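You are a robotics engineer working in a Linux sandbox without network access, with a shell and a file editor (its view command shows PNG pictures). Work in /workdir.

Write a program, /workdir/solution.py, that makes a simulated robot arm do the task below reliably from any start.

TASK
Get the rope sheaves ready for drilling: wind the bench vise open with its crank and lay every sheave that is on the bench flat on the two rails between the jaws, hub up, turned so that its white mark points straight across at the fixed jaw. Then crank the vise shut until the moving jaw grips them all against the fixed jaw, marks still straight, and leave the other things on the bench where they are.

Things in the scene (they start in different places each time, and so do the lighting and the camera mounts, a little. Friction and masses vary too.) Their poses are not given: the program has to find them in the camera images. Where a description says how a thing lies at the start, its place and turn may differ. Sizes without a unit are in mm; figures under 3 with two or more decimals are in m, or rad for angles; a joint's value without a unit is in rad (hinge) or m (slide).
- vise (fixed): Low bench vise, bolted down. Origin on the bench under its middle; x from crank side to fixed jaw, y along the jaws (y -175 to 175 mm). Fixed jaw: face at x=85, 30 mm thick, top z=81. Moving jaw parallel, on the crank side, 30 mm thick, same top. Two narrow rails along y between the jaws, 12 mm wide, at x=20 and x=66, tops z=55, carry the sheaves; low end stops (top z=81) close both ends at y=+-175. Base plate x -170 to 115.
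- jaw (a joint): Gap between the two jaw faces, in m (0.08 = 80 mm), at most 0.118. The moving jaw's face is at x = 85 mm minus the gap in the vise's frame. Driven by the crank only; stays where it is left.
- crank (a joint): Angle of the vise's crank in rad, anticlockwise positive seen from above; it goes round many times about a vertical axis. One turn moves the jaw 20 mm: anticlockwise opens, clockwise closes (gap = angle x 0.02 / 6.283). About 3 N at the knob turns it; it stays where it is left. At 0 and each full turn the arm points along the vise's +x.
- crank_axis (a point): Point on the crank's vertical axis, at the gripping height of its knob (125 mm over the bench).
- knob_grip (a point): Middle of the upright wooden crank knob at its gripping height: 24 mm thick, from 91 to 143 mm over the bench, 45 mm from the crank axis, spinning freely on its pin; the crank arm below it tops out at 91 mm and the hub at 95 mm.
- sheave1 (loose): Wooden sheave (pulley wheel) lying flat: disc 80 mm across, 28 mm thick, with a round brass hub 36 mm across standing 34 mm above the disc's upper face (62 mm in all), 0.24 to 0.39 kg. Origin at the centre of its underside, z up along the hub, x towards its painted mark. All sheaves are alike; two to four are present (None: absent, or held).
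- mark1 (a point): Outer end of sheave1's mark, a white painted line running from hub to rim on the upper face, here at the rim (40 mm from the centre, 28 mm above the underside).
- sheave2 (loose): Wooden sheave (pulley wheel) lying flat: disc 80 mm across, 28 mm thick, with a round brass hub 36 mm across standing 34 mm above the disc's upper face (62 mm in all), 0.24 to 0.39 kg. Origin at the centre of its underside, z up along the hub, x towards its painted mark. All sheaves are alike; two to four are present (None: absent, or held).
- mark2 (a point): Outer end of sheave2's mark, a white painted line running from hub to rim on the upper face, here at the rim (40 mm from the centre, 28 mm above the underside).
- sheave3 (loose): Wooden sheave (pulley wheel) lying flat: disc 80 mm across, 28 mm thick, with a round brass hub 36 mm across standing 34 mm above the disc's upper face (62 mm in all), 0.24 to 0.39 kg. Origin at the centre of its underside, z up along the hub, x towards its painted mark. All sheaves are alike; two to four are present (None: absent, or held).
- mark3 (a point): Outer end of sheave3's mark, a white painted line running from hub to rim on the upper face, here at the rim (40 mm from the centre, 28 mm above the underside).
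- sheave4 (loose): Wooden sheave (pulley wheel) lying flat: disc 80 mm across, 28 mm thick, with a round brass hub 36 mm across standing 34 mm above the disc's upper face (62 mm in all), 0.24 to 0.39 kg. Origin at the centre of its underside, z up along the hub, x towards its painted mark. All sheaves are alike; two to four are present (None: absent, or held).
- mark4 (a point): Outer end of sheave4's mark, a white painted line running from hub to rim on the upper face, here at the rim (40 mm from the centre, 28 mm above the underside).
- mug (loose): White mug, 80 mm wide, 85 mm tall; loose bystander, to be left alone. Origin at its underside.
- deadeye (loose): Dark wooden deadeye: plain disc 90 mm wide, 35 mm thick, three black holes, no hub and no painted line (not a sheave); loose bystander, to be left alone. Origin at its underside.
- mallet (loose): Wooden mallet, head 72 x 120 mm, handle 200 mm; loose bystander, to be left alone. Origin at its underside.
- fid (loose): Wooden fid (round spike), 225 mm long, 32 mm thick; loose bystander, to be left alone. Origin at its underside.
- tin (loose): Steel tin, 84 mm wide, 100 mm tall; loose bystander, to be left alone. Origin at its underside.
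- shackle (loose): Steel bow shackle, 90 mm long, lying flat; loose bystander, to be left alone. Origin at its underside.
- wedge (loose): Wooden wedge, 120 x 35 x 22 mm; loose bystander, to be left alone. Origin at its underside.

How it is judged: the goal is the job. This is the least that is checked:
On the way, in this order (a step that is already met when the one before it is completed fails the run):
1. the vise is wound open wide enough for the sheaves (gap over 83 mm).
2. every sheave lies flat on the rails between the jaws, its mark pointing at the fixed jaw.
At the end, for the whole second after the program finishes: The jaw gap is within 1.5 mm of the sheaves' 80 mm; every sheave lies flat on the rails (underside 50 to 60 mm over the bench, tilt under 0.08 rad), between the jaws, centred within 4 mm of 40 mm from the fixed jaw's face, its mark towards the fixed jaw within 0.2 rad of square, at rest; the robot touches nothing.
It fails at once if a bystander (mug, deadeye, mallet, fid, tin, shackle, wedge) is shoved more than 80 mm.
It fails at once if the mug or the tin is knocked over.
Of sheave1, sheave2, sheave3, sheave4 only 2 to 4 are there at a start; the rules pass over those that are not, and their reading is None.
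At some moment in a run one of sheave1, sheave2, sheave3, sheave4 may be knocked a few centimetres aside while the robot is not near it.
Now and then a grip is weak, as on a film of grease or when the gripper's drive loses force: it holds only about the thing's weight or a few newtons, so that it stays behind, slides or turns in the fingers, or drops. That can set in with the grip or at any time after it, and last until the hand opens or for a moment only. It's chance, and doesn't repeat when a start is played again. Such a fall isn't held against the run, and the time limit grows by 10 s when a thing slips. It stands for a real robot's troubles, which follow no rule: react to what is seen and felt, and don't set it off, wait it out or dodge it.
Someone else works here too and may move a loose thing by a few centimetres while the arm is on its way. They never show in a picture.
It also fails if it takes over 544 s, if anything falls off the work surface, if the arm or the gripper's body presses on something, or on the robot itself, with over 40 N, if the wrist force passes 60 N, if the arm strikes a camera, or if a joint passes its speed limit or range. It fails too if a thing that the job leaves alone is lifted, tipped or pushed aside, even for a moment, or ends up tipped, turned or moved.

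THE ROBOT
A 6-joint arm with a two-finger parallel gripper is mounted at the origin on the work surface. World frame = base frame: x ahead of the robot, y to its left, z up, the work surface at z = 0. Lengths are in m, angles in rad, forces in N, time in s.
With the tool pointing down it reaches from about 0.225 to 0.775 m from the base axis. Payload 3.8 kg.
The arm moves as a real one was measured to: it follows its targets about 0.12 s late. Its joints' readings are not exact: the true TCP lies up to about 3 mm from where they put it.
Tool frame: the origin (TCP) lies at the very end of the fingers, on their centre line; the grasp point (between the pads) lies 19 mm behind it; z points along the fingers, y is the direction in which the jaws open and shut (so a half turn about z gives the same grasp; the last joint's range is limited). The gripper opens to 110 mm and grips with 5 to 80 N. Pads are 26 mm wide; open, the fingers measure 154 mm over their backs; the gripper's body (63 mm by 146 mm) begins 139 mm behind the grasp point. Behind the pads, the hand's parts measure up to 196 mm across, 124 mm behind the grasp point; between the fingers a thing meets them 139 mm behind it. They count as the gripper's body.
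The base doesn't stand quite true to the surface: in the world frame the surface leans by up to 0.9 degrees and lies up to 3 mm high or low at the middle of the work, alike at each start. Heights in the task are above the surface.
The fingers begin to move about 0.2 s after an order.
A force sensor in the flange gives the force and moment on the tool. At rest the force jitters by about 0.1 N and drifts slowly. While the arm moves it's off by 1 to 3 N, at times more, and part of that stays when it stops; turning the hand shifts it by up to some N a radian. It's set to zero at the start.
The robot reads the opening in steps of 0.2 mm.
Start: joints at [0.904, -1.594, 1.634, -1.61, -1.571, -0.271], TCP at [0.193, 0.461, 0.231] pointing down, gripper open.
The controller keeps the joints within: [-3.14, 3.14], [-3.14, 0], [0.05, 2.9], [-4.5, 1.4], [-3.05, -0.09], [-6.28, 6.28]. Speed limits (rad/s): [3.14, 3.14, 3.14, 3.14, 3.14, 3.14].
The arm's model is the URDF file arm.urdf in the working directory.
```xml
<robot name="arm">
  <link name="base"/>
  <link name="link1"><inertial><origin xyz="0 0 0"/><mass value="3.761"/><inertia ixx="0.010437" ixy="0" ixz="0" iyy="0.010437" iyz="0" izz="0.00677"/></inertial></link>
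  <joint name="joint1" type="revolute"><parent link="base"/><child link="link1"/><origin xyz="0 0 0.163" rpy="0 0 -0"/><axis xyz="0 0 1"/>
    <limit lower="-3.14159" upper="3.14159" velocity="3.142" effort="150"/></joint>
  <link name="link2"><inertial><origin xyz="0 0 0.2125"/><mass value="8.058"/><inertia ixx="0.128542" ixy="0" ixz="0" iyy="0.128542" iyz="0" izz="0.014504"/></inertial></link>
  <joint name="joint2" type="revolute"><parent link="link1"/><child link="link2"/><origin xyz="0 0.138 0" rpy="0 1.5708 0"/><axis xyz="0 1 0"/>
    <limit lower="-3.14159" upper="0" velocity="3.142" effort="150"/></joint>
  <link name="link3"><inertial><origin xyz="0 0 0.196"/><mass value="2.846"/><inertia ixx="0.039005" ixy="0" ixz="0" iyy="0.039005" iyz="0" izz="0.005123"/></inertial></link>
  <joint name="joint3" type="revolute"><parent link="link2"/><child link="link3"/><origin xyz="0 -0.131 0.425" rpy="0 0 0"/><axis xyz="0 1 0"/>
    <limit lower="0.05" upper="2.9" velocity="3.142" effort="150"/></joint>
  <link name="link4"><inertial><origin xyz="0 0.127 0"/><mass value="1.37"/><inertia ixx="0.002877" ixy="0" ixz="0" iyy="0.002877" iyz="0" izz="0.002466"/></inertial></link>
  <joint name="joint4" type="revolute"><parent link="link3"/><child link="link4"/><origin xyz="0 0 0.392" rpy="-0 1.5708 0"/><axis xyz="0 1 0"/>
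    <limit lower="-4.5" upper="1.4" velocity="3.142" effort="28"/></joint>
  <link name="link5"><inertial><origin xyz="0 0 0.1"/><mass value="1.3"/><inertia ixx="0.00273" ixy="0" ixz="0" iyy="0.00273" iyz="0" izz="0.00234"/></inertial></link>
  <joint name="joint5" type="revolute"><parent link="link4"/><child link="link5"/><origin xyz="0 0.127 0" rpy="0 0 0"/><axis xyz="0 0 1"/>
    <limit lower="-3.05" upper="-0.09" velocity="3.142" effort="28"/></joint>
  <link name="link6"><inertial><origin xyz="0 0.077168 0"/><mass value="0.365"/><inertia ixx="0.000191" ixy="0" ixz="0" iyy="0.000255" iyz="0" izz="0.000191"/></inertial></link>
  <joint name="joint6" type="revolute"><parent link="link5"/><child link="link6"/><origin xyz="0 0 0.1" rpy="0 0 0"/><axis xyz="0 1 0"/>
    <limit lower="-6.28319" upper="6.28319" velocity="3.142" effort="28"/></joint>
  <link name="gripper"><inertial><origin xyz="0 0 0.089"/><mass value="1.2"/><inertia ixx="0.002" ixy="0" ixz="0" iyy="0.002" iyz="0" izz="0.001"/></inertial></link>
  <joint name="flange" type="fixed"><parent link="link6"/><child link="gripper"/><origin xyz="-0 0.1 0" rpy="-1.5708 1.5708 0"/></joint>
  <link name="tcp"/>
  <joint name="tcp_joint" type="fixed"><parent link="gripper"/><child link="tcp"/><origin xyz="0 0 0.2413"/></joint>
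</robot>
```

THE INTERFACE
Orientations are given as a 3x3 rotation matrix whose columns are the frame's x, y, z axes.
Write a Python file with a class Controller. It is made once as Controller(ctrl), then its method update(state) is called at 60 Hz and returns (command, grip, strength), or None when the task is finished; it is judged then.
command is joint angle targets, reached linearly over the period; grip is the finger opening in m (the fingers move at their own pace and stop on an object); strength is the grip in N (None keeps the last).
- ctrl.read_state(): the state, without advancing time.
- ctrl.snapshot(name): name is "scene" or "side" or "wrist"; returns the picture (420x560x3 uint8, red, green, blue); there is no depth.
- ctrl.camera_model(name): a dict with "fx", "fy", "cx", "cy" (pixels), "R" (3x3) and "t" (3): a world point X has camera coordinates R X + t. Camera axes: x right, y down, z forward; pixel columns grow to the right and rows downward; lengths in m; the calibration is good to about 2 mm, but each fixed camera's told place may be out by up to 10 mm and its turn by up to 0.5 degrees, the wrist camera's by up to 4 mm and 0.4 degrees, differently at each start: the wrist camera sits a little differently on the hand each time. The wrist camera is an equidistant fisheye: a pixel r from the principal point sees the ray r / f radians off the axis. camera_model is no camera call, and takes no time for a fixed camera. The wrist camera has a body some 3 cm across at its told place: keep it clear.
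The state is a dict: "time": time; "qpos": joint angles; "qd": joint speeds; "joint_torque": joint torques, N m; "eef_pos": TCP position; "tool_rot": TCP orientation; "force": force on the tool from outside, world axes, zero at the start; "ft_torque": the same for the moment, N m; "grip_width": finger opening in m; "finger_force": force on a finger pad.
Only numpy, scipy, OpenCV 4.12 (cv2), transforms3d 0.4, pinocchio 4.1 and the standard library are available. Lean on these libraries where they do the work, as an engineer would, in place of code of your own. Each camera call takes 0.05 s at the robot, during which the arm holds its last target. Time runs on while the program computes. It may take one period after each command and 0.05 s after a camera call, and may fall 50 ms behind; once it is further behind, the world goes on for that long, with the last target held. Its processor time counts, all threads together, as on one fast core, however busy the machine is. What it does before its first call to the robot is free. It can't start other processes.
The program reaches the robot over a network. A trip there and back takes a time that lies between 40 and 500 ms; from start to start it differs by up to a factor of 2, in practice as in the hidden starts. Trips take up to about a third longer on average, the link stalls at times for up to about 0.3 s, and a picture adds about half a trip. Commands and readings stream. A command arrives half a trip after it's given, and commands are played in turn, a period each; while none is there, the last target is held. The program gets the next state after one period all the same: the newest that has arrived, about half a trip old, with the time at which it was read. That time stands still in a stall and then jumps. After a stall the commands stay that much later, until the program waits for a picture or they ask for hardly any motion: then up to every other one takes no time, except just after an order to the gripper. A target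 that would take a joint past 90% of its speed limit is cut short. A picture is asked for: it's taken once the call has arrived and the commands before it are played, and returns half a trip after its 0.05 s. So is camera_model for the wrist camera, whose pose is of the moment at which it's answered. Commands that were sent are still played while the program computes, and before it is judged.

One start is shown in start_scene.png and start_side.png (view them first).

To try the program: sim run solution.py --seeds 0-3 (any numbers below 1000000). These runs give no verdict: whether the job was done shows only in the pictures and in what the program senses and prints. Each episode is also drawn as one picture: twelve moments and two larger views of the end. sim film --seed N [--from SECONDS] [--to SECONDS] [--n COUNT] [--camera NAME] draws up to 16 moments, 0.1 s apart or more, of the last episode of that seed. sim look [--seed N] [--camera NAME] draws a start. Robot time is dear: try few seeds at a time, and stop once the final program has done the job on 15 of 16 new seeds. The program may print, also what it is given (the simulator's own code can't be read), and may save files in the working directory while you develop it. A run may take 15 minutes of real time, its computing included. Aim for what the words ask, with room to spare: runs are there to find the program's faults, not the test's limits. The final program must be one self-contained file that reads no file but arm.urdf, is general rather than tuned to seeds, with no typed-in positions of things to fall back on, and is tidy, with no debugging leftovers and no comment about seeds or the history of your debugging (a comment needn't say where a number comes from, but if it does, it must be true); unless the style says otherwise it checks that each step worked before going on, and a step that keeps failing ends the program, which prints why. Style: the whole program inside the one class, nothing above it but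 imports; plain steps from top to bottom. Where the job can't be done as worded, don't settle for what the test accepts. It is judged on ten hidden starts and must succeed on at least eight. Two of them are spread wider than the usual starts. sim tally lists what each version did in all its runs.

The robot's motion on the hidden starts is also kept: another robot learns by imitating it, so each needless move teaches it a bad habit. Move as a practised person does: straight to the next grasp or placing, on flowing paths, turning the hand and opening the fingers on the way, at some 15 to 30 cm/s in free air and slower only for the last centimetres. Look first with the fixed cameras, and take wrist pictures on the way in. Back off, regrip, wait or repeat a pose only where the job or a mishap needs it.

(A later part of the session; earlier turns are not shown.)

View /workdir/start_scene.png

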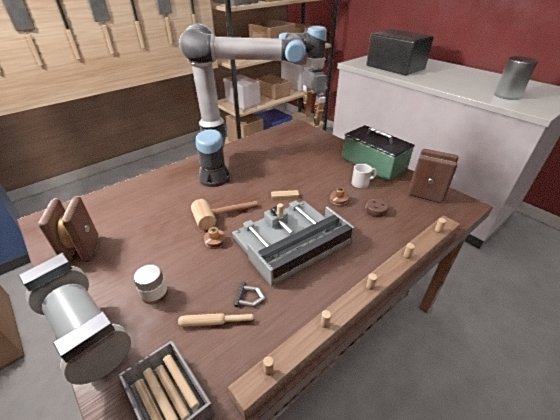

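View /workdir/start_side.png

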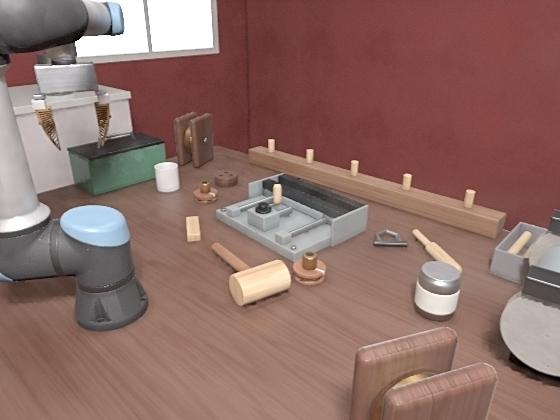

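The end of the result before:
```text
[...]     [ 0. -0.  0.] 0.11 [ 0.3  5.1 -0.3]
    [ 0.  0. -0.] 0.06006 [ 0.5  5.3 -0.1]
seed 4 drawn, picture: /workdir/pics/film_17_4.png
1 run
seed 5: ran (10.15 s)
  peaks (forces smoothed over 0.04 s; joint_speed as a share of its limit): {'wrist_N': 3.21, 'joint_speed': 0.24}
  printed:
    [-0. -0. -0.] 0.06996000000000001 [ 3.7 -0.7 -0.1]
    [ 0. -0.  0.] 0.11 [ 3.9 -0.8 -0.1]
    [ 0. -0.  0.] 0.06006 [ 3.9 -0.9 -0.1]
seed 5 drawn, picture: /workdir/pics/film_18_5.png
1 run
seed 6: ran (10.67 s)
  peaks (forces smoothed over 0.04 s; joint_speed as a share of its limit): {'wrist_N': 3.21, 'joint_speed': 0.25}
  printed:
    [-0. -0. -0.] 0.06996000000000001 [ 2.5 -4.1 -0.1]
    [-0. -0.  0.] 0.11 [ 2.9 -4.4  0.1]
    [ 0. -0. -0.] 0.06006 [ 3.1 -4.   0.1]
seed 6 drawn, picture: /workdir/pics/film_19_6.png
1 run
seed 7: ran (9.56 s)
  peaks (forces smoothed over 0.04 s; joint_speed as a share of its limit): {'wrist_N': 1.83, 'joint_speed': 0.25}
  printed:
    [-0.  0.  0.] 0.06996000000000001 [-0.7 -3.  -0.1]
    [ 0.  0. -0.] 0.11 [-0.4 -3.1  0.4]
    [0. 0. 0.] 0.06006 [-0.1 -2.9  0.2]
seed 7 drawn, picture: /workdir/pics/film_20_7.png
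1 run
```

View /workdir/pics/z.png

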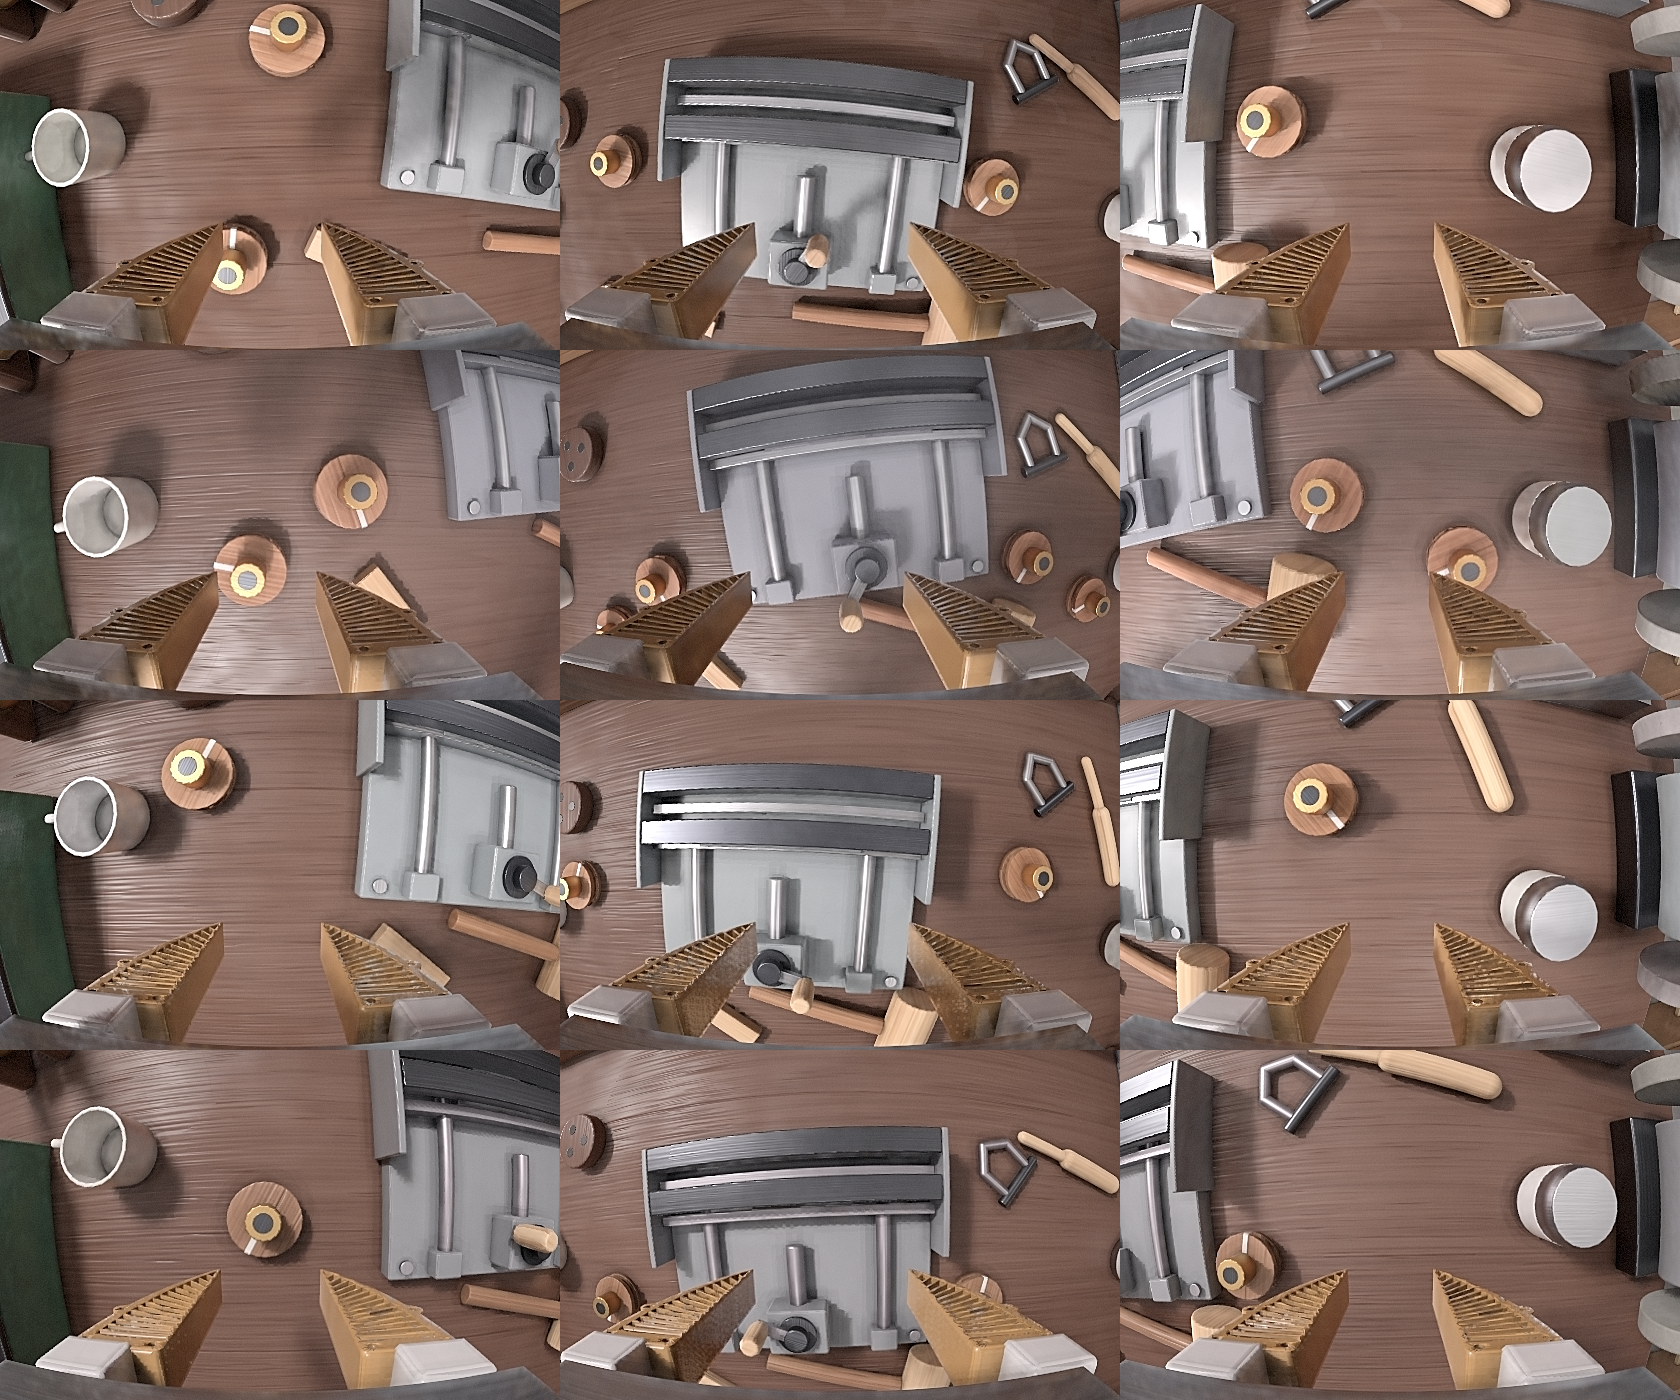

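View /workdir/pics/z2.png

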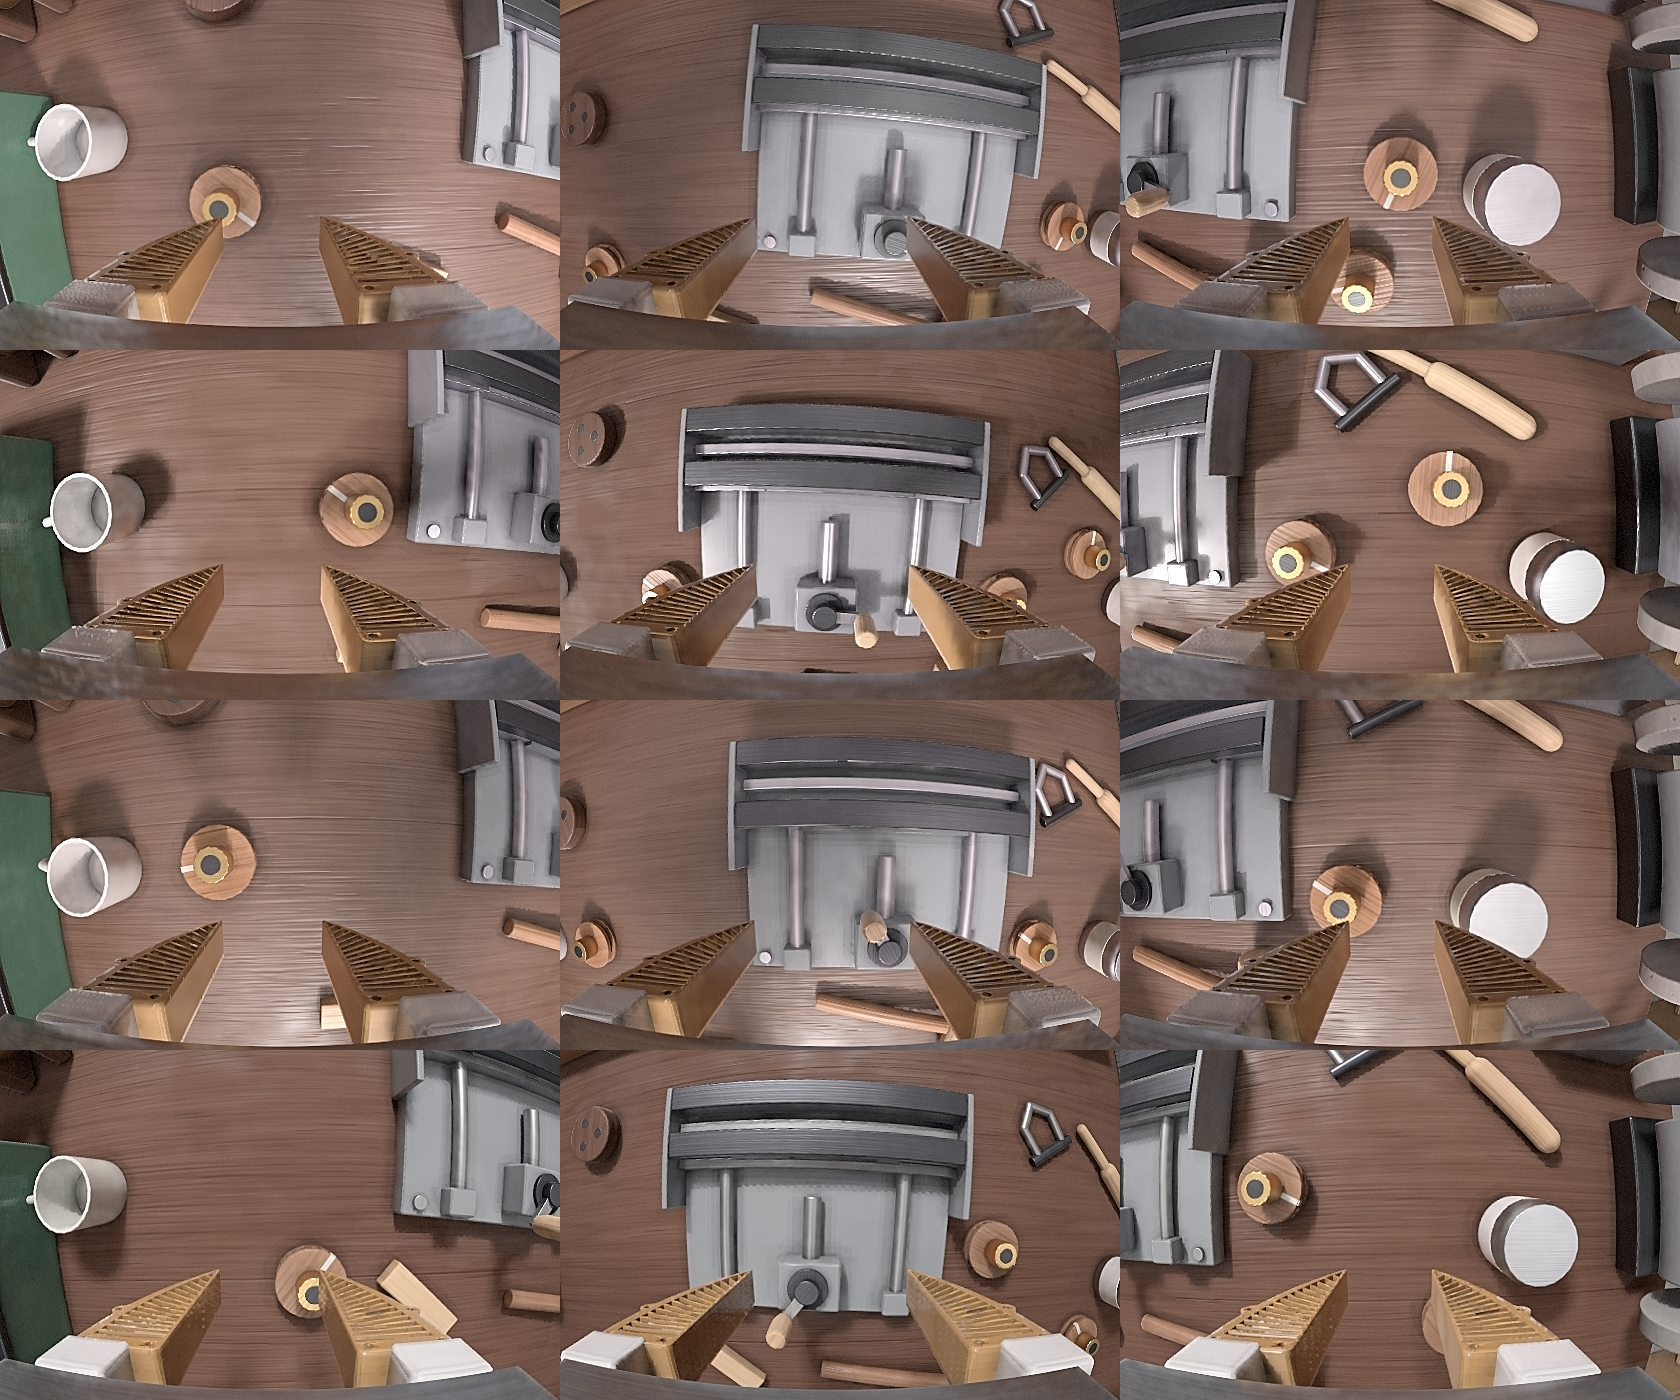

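```bash
cd /workdir; cat > dev/common.py <<'E'
import pickle,cv2,numpy as np
D=[pickle.load(open(f'/workdir/data/start{k}.pkl','rb')) for k in range(12)]
W=[pickle.load(open(f'/workdir/data/wr{k}.pkl','rb')) for k in range(8)]
def proj(c,P,fish):
    P=P@c['R'].T+c['t']
    if fish:
        r=np.hypot(P[...,0],P[...,1])+1e-12; s=np.arctan2(r,P[...,2])/r
    else: s=1/P[...,2]
    return np.stack([c['fx']*P[...,0]*s+c['cx'],c['fy']*P[...,1]*s+c['cy']],-1)
E
cat > dev/rect2.py <<'E'
from common import *
def rect(im,c,z):
    X,Y=np.meshgrid(np.arange(0.76,0.38,-0.0005),np.arange(0.22,-0.22,-0.0005),indexing='ij')
    o=cv2.remap(im[:,:,::-1].copy(),proj(c,np.stack([X,Y,X*0+z],-1),1).astype('f4'),None,cv2.INTER_CUBIC)
    o[::40,::4]=(0,255,0);o[::4,::40]=(0,255,0)
    return o
cv2.imwrite('pics/z.png',np.vstack([np.hstack([rect(*W[k][1][:2],z) for z in(0.081,0.025)]) for k in (7,2)]))
cv2.imwrite('pics/z2.png',cv2.resize(W[1][1][0][:350,:,::-1],None,fx=3,fy=3,interpolation=cv2.INTER_CUBIC))
E
python3 dev/rect2.py
```

View /workdir/pics/z.png

View /workdir/pics/z2.png

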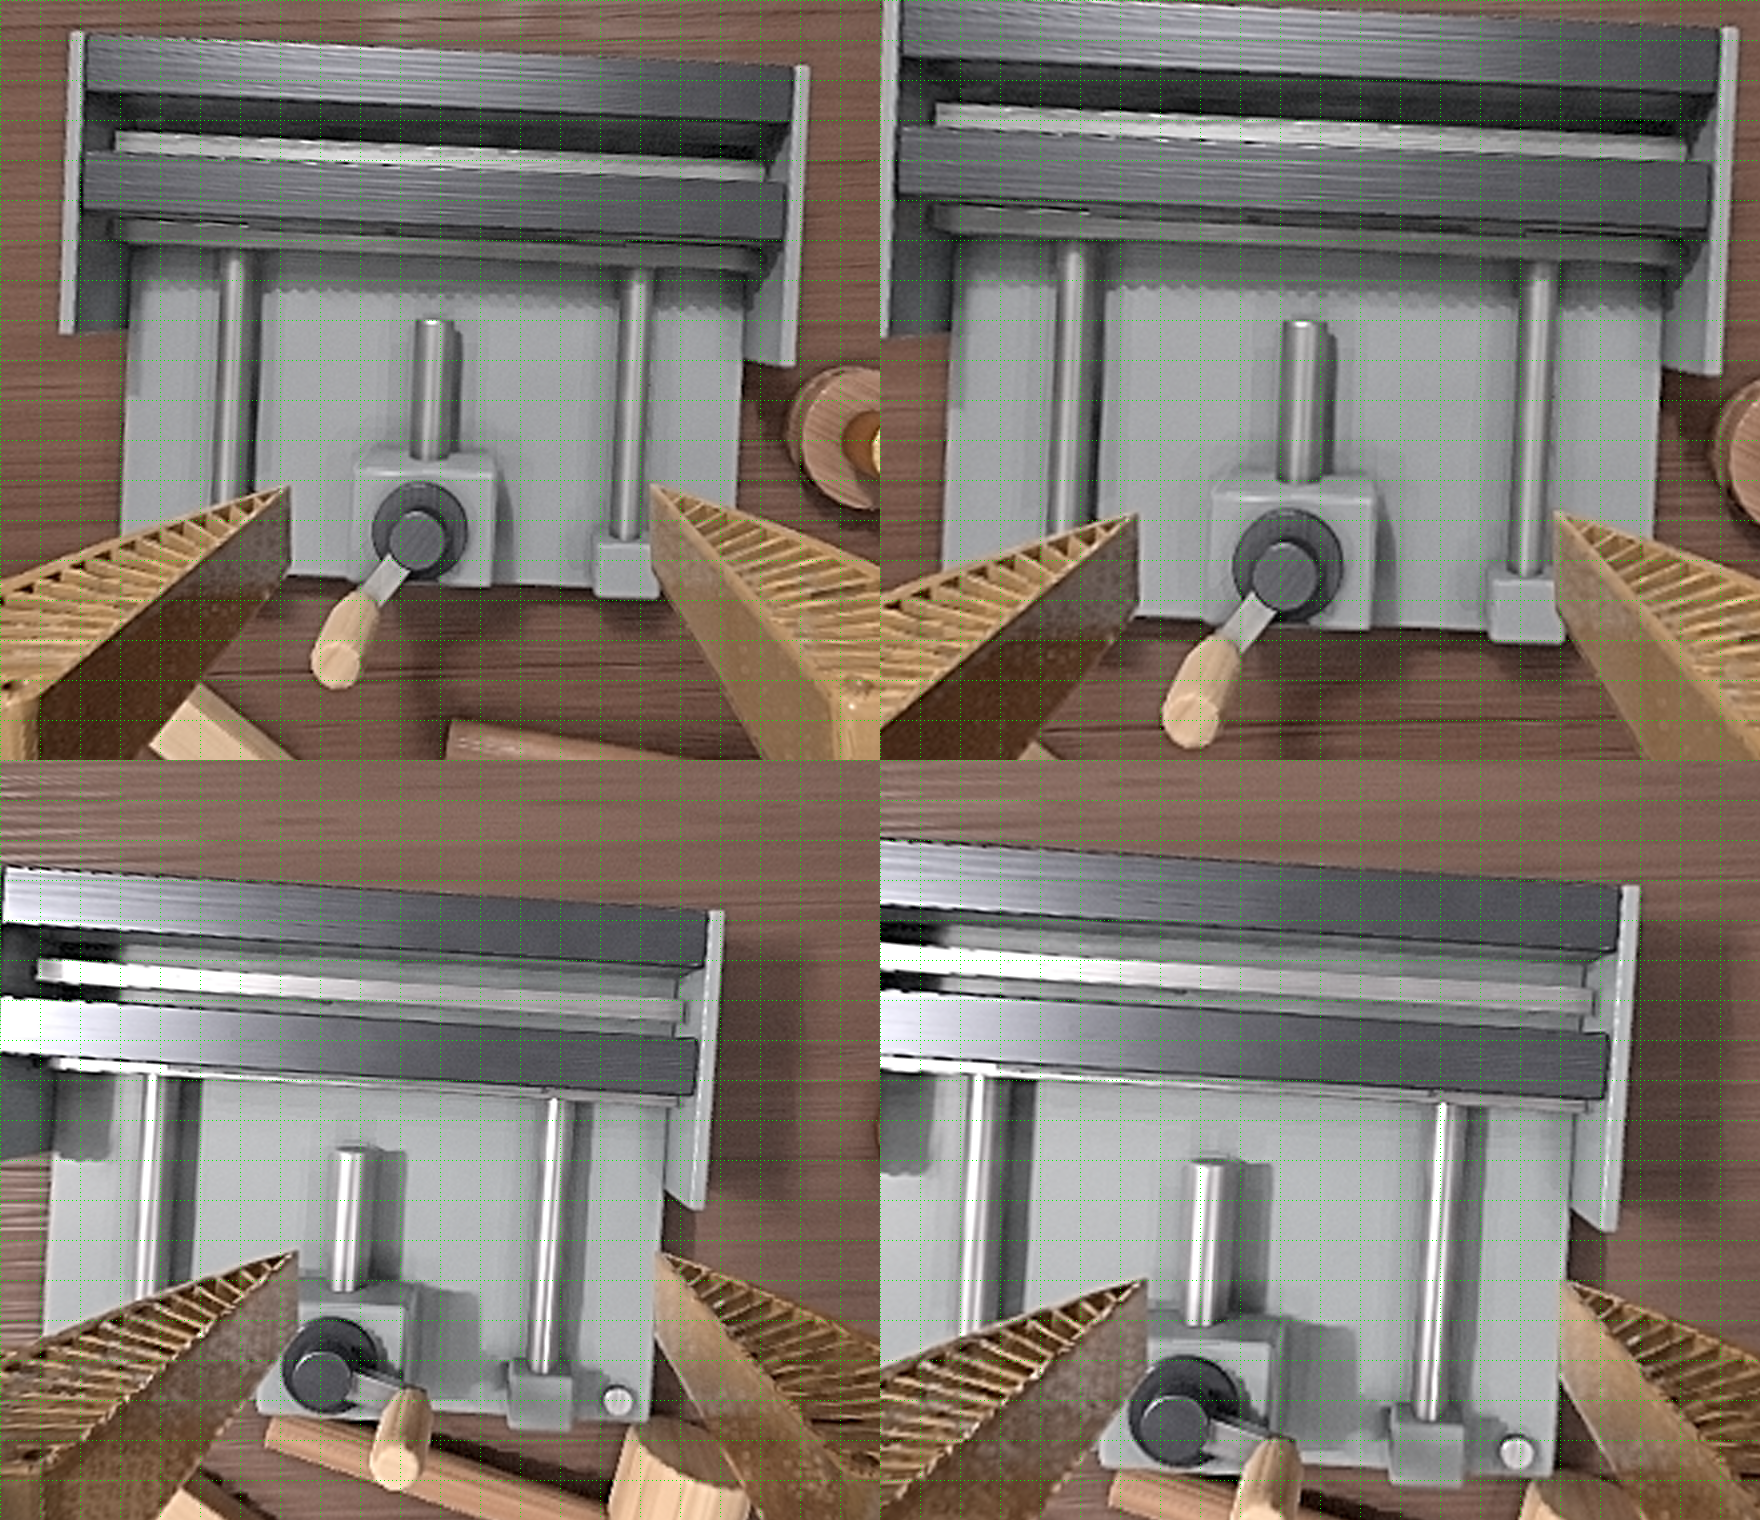

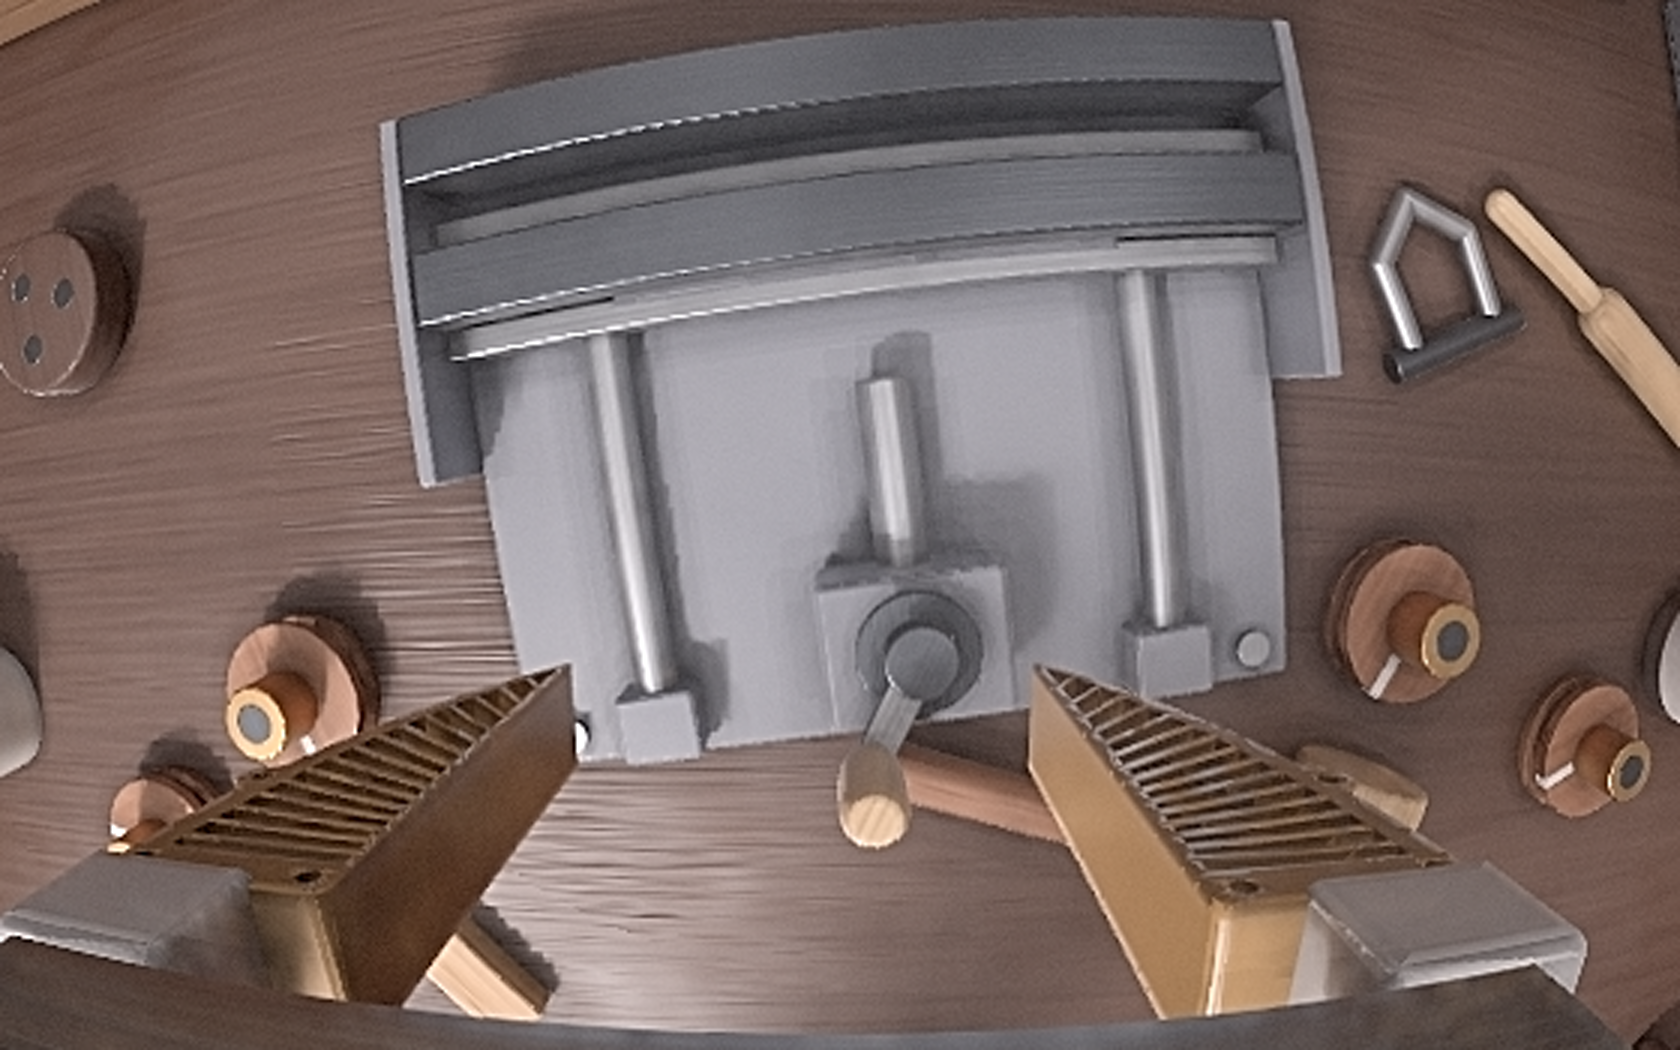

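```bash
cd /workdir; cat > dev/feat.py <<'E'
from common import *
rows=[]
for k in (0,1,4,6,7,8):
    r=[]
    for n in('scene','side'):
        im=D[k][n][0].astype('f4'); L=np.log(cv2.GaussianBlur(im,(0,0),0.8)+4)[150:340,110:440]
        r+= [np.clip((L[...,0]-L[...,2])*180+40,0,255),np.clip((L[...,1]-L[...,2])*350+30,0,255)]
    rows.append(np.hstack(r))
cv2.imwrite('pics/z.png',cv2.applyColorMap(cv2.resize(np.vstack(rows).astype('u1'),None,fx=1.4,fy=1.4),cv2.COLORMAP_TURBO))
E
python3 dev/feat.py
```

View /workdir/pics/z.png

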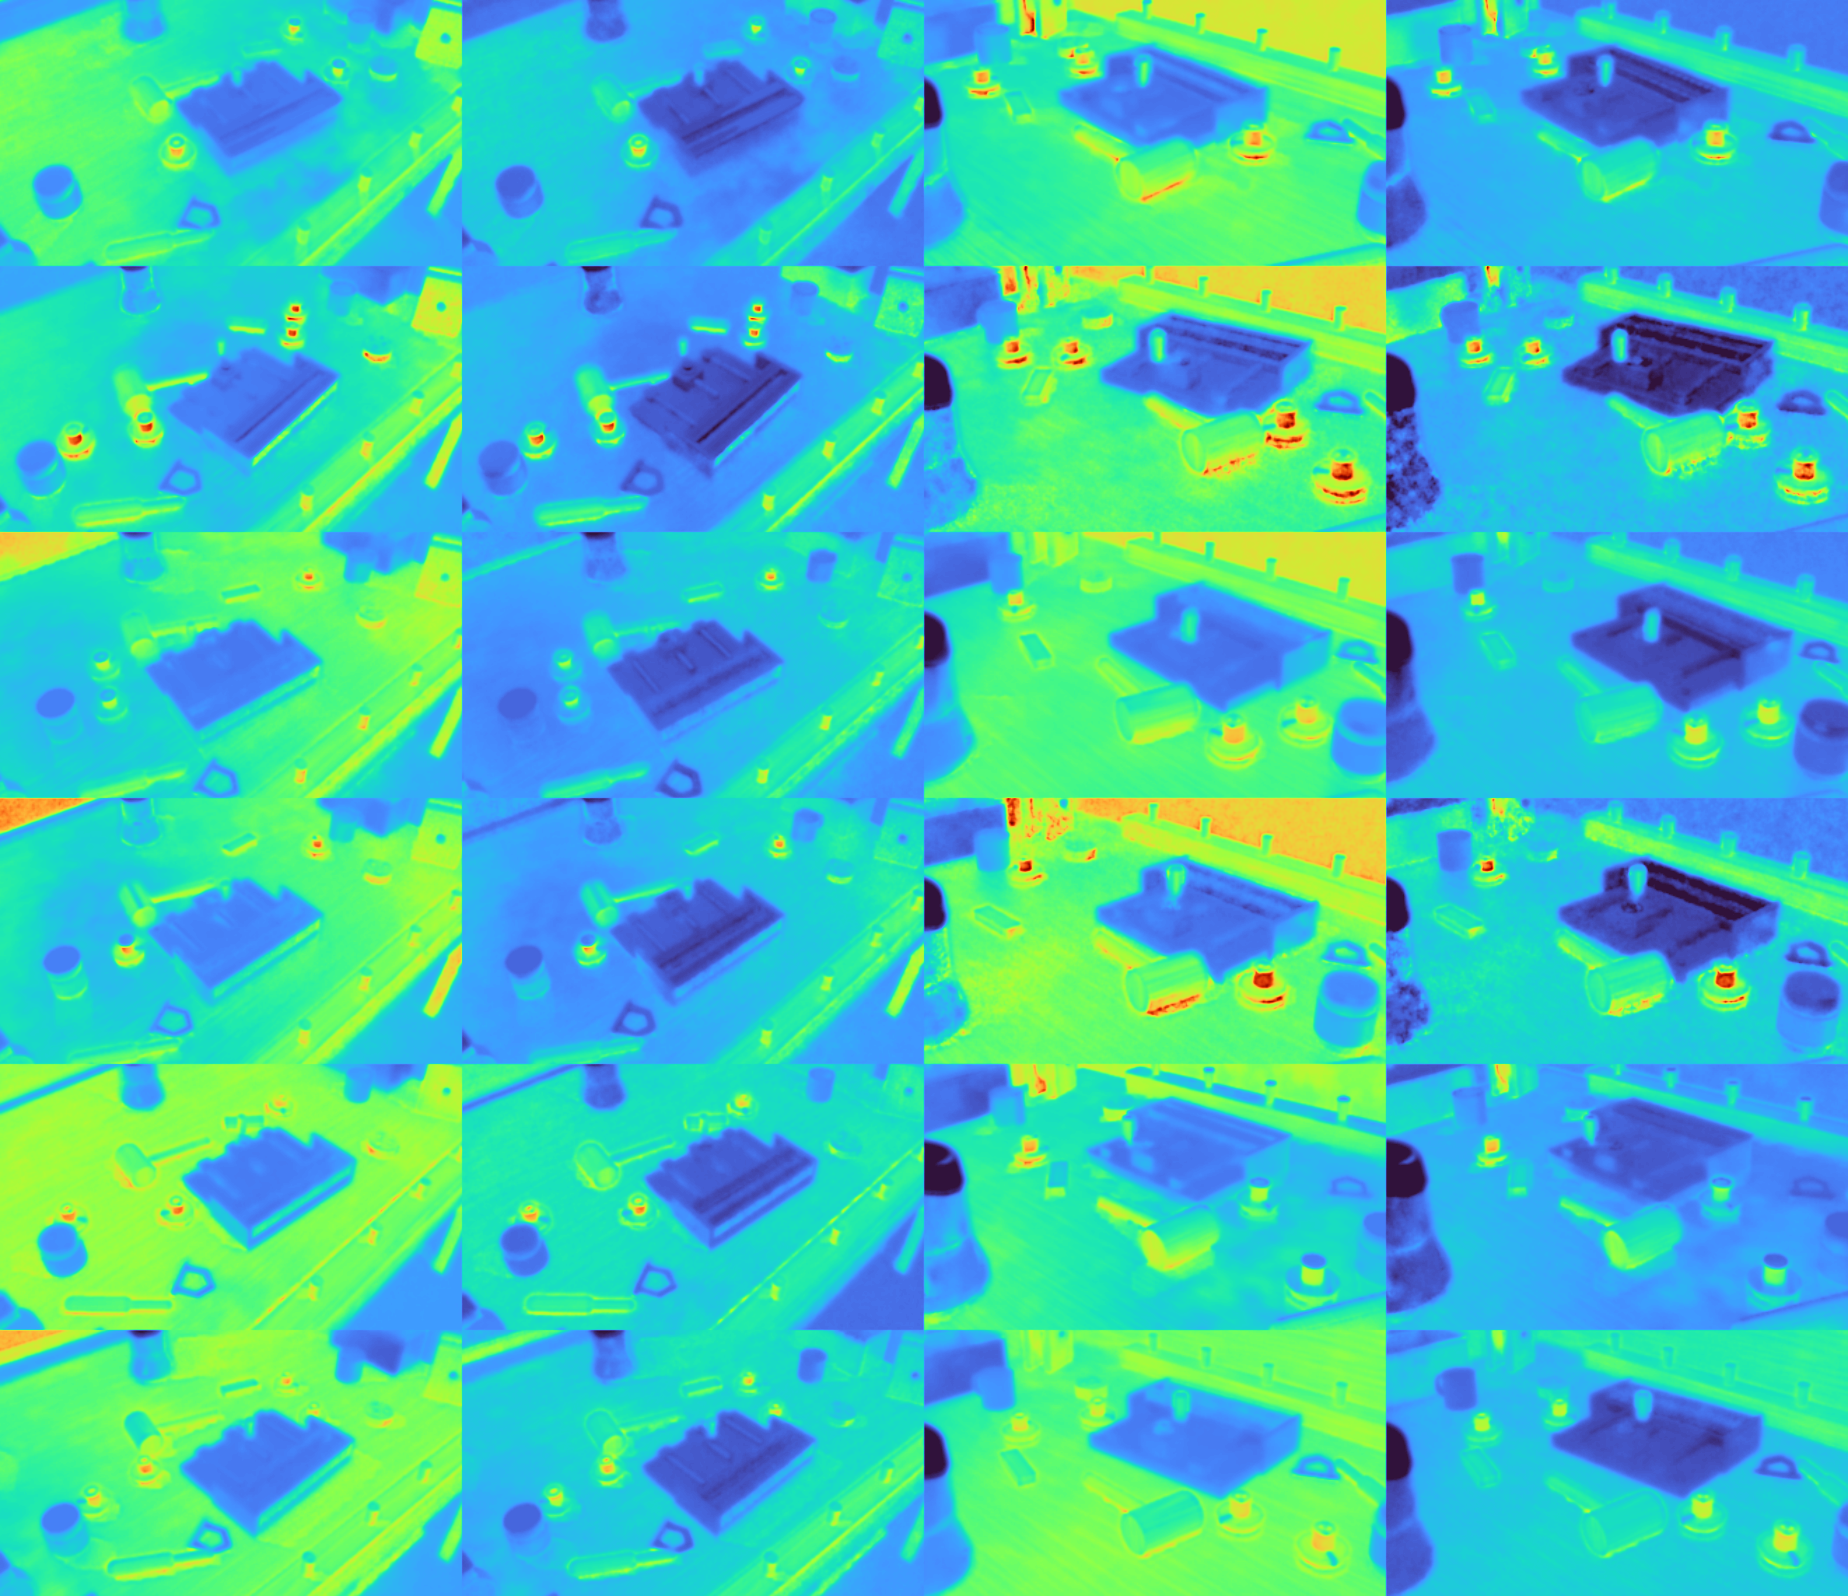

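```bash
cd /workdir; cat > dev/geo.py <<'E'
from common import *
from scipy.spatial.transform import Rotation as Ro
np.set_printoptions(precision=2,suppress=True,linewidth=160)
def lines(segs,step=6):
    P=[];T=[]
    for a,b,n in segs:
        a=np.array(a,float);b=np.array(b,float);u=(np.arange(n)+.5)/n*.9+.05
        P.append(a+u[:,None]*(b-a));T.append(np.tile((b-a)/np.linalg.norm(b-a),(n,1)))
    return np.vstack(P),np.vstack(T)
def circ(c,r,n):
    a=np.arange(n)*2*np.pi/n
    return np.array(c)+r*np.c_[np.cos(a),np.sin(a),0*a],np.c_[-np.sin(a),np.cos(a),0*a]
def cat(*o): return np.vstack([x[0] for x in o]),np.vstack([x[1] for x in o])
def fit(im,c,model,p0,sig,reaches=(6,5,4,3,2,2,2),fish=1):
    f=cv2.GaussianBlur(im.astype('f4'),(0,0),0.7); f=np.dstack([f.mean(2),2*(f[...,0]-f[...,1]),2*(f[...,1]-f[...,2])])
    p=np.array(p0,float);sig=np.array(sig,float)
    for r in reaches:
        P,T=model(p);uv=proj(c,P/1e3,fish);d=proj(c,(P+T*.1)/1e3,fish)-uv;n=np.c_[-d[:,1],d[:,0]];n/=np.linalg.norm(n,axis=1)[:,None]
        s=np.arange(-r,r+.01,.125);g=(uv[:,None]+s[:,None]*n[:,None])
        S=lambda g:cv2.remap(f,g.astype('f4'),None,cv2.INTER_CUBIC,borderMode=cv2.BORDER_REPLICATE)
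        G=np.linalg.norm(S(g+.7*n[:,None])-S(g-.7*n[:,None]),axis=2)
        k=(G*np.exp(-.25*(s/r)**2)).argmax(1);o=s[k];w0=np.minimum(G.max(1)/12,1)*(k>0)*(k<len(s)-1)
        J=np.stack([((proj(c,model(p+np.eye(len(p))[i]*sig*.01)[0]/1e3,fish)-uv)*n).sum(1)/.01 for i in range(len(p))],1)
        x=np.zeros(len(p))
        for it in range(6):
            w=w0/(1+((o-J@x)/(r/4))**2)
            x=np.linalg.solve(J.T@(J*w[:,None])+np.eye(len(p)),J.T@(w*o)-(p-p0)/sig)
        p=p+x*sig
    return p,np.median(abs(o)),proj(c,model(p)[0]/1e3,fish)
def draw(im,uv,s=3):
    o=cv2.resize(im[:,:,::-1],None,fx=s,fy=s,interpolation=cv2.INTER_CUBIC)
    for u in uv: cv2.circle(o,tuple(((u+.5)*s-.5).round().astype(int)),1,(0,255,0),-1)
    return o
def toolcam(c,st): return dict(c,R=c['R']@st['tool_rot'],t=c['R']@st['eef_pos']+c['t'])
if __name__=='__main__':
    im,c,st=W[1][1];ct=toolcam(c,st);o=-ct['R'].T@ct['t']
    def ray(u,v):
        x=((u+.5)/3-.5-c['cx'])/c['fx'];y=((v+.5)/3-.5-c['cy'])/c['fx'];r=np.hypot(x,y);return ct['R'].T@np.array([x/r*np.sin(r),y/r*np.sin(r),np.cos(r)])
    for u,v in((570,664),(577,762),(1035,664),(1030,765)):
        d=ray(u,v);print('tip',(o-d*o[2]/d[2])*1e3)
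    for u,v,y in((330,895,1),(405,1000,1),(1210,897,-1),(1160,1012,-1)):
        d=ray(u,v);print('base',(o+d*(y*.055-o[1])/d[1])*1e3)
    for u,v in((400,728),(250,785),(130,850),(1200,725),(1340,785),(1445,858)):
        d=ray(u,v);print('back',(o+d*(-.013-o[0])/d[0])*1e3)
    out=[]
    for k,d in enumerate(D):
      for im,c,st in [(*d['wrist'],d['state'])]+(W[k] if k<4 else []):
        w=st['grip_width']*500
        def m(p):
            P,T=lines([x for s in(1,-1) for x in [((-p[3],s*w,0),(p[3],s*w,0),14),((-p[3],s*w,0),(-p[4],s*w,-60),20),((p[3],s*w,0),(p[5],s*w,-60),20)]])
            return P+p[:3],T
        p,e,uv=fit(im,toolcam(c,st),m,[0,0,0,12,13,13],[3,3,3,2,3,3]);print(k,p,e);out.append(draw(im,uv)[600:1050,300:1400])
    cv2.imwrite('pics/z.png',np.vstack([out[0],out[5],out[11]]))
E
python3 dev/geo.py
```

View /workdir/pics/z.png

```text
tip [-10.17  56.74   0.  ]
tip [14.62 56.8   0.  ]
tip [-10.17 -53.67   0.  ]
tip [ 15.09 -53.71   0.  ]
base [ -11.08   55.   -123.18]
base [  13.06   55.   -109.46]
base [  -7.81  -55.   -114.56]
base [  17.4   -55.   -103.41]
back [-13.    73.03 -61.27]
back [-13.    86.1  -93.72]
back [ -13.     90.11 -121.35]
back [-13.   -73.32 -58.48]
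back [-13.   -85.43 -91.44]
back [ -13.    -87.25 -119.93]
0 [ 2.67 -1.84 -0.34 12.75 12.57 12.8 ] 0.25
0 [ 3.14 -1.76  0.14 12.25 13.48 13.36] 0.25
0 [ 1.9  -1.69 -0.44 14.21 12.09 13.31] 0.25
0 [ 2.58 -1.82  1.07 13.52 12.82 13.83] 0.25
1 [ 1.24  1.73  0.27 14.14 13.29 14.17] 0.125
1 [ 3.21  1.44  0.05 10.92 17.66 11.54] 0.375
1 [ 1.7   1.83  0.54 13.75 13.62 13.83] 0.125
1 [ 2.16  1.73  1.06 12.64 12.35 11.97] 0.25
2 [ 3.54 -1.93  1.48 12.04 12.09 12.54] 0.375
2 [ 2.88 -1.52  1.8  12.93 14.87 13.1 ] 0.375
2 [ 2.52 -1.61  2.05 14.26 13.37 14.27] 0.375
2 [ 2.47 -1.67  2.42 13.13 14.68 13.36] 0.375
3 [ 0.06 -0.88 -0.58 12.66 12.78 13.22] 0.25
3 [ 0.34 -1.   -0.5  12.61 13.56 13.19] 0.25
3 [ 0.13 -0.95 -0.95 12.93 12.71 13.66] 0.25
3 [ 0.56 -0.95  0.22 13.02 13.69 13.42] 0.125
4 [ 0.69 -0.89  3.64 12.22 13.16 12.15] 0.125
5 [-2.62 -1.96  2.2  12.52 12.78 12.84] 0.25
6 [ 0.75 -1.91 -2.11 13.48 11.8  13.55] 0.125
7 [ 1.11 -0.33  0.29 12.98 13.76 12.96] 0.25
8 [-0.41  0.02  0.25 12.85 12.35 14.99] 0.25
9 [ 0.14 -2.76 -0.38 12.74 12.82 13.39] 0.25
10 [ 1.99  1.56  2.55 13.24 13.92 13.52] 0.125
11 [ 2.36 -2.69  2.19 13.19 13.16 13.57] 0.25
```

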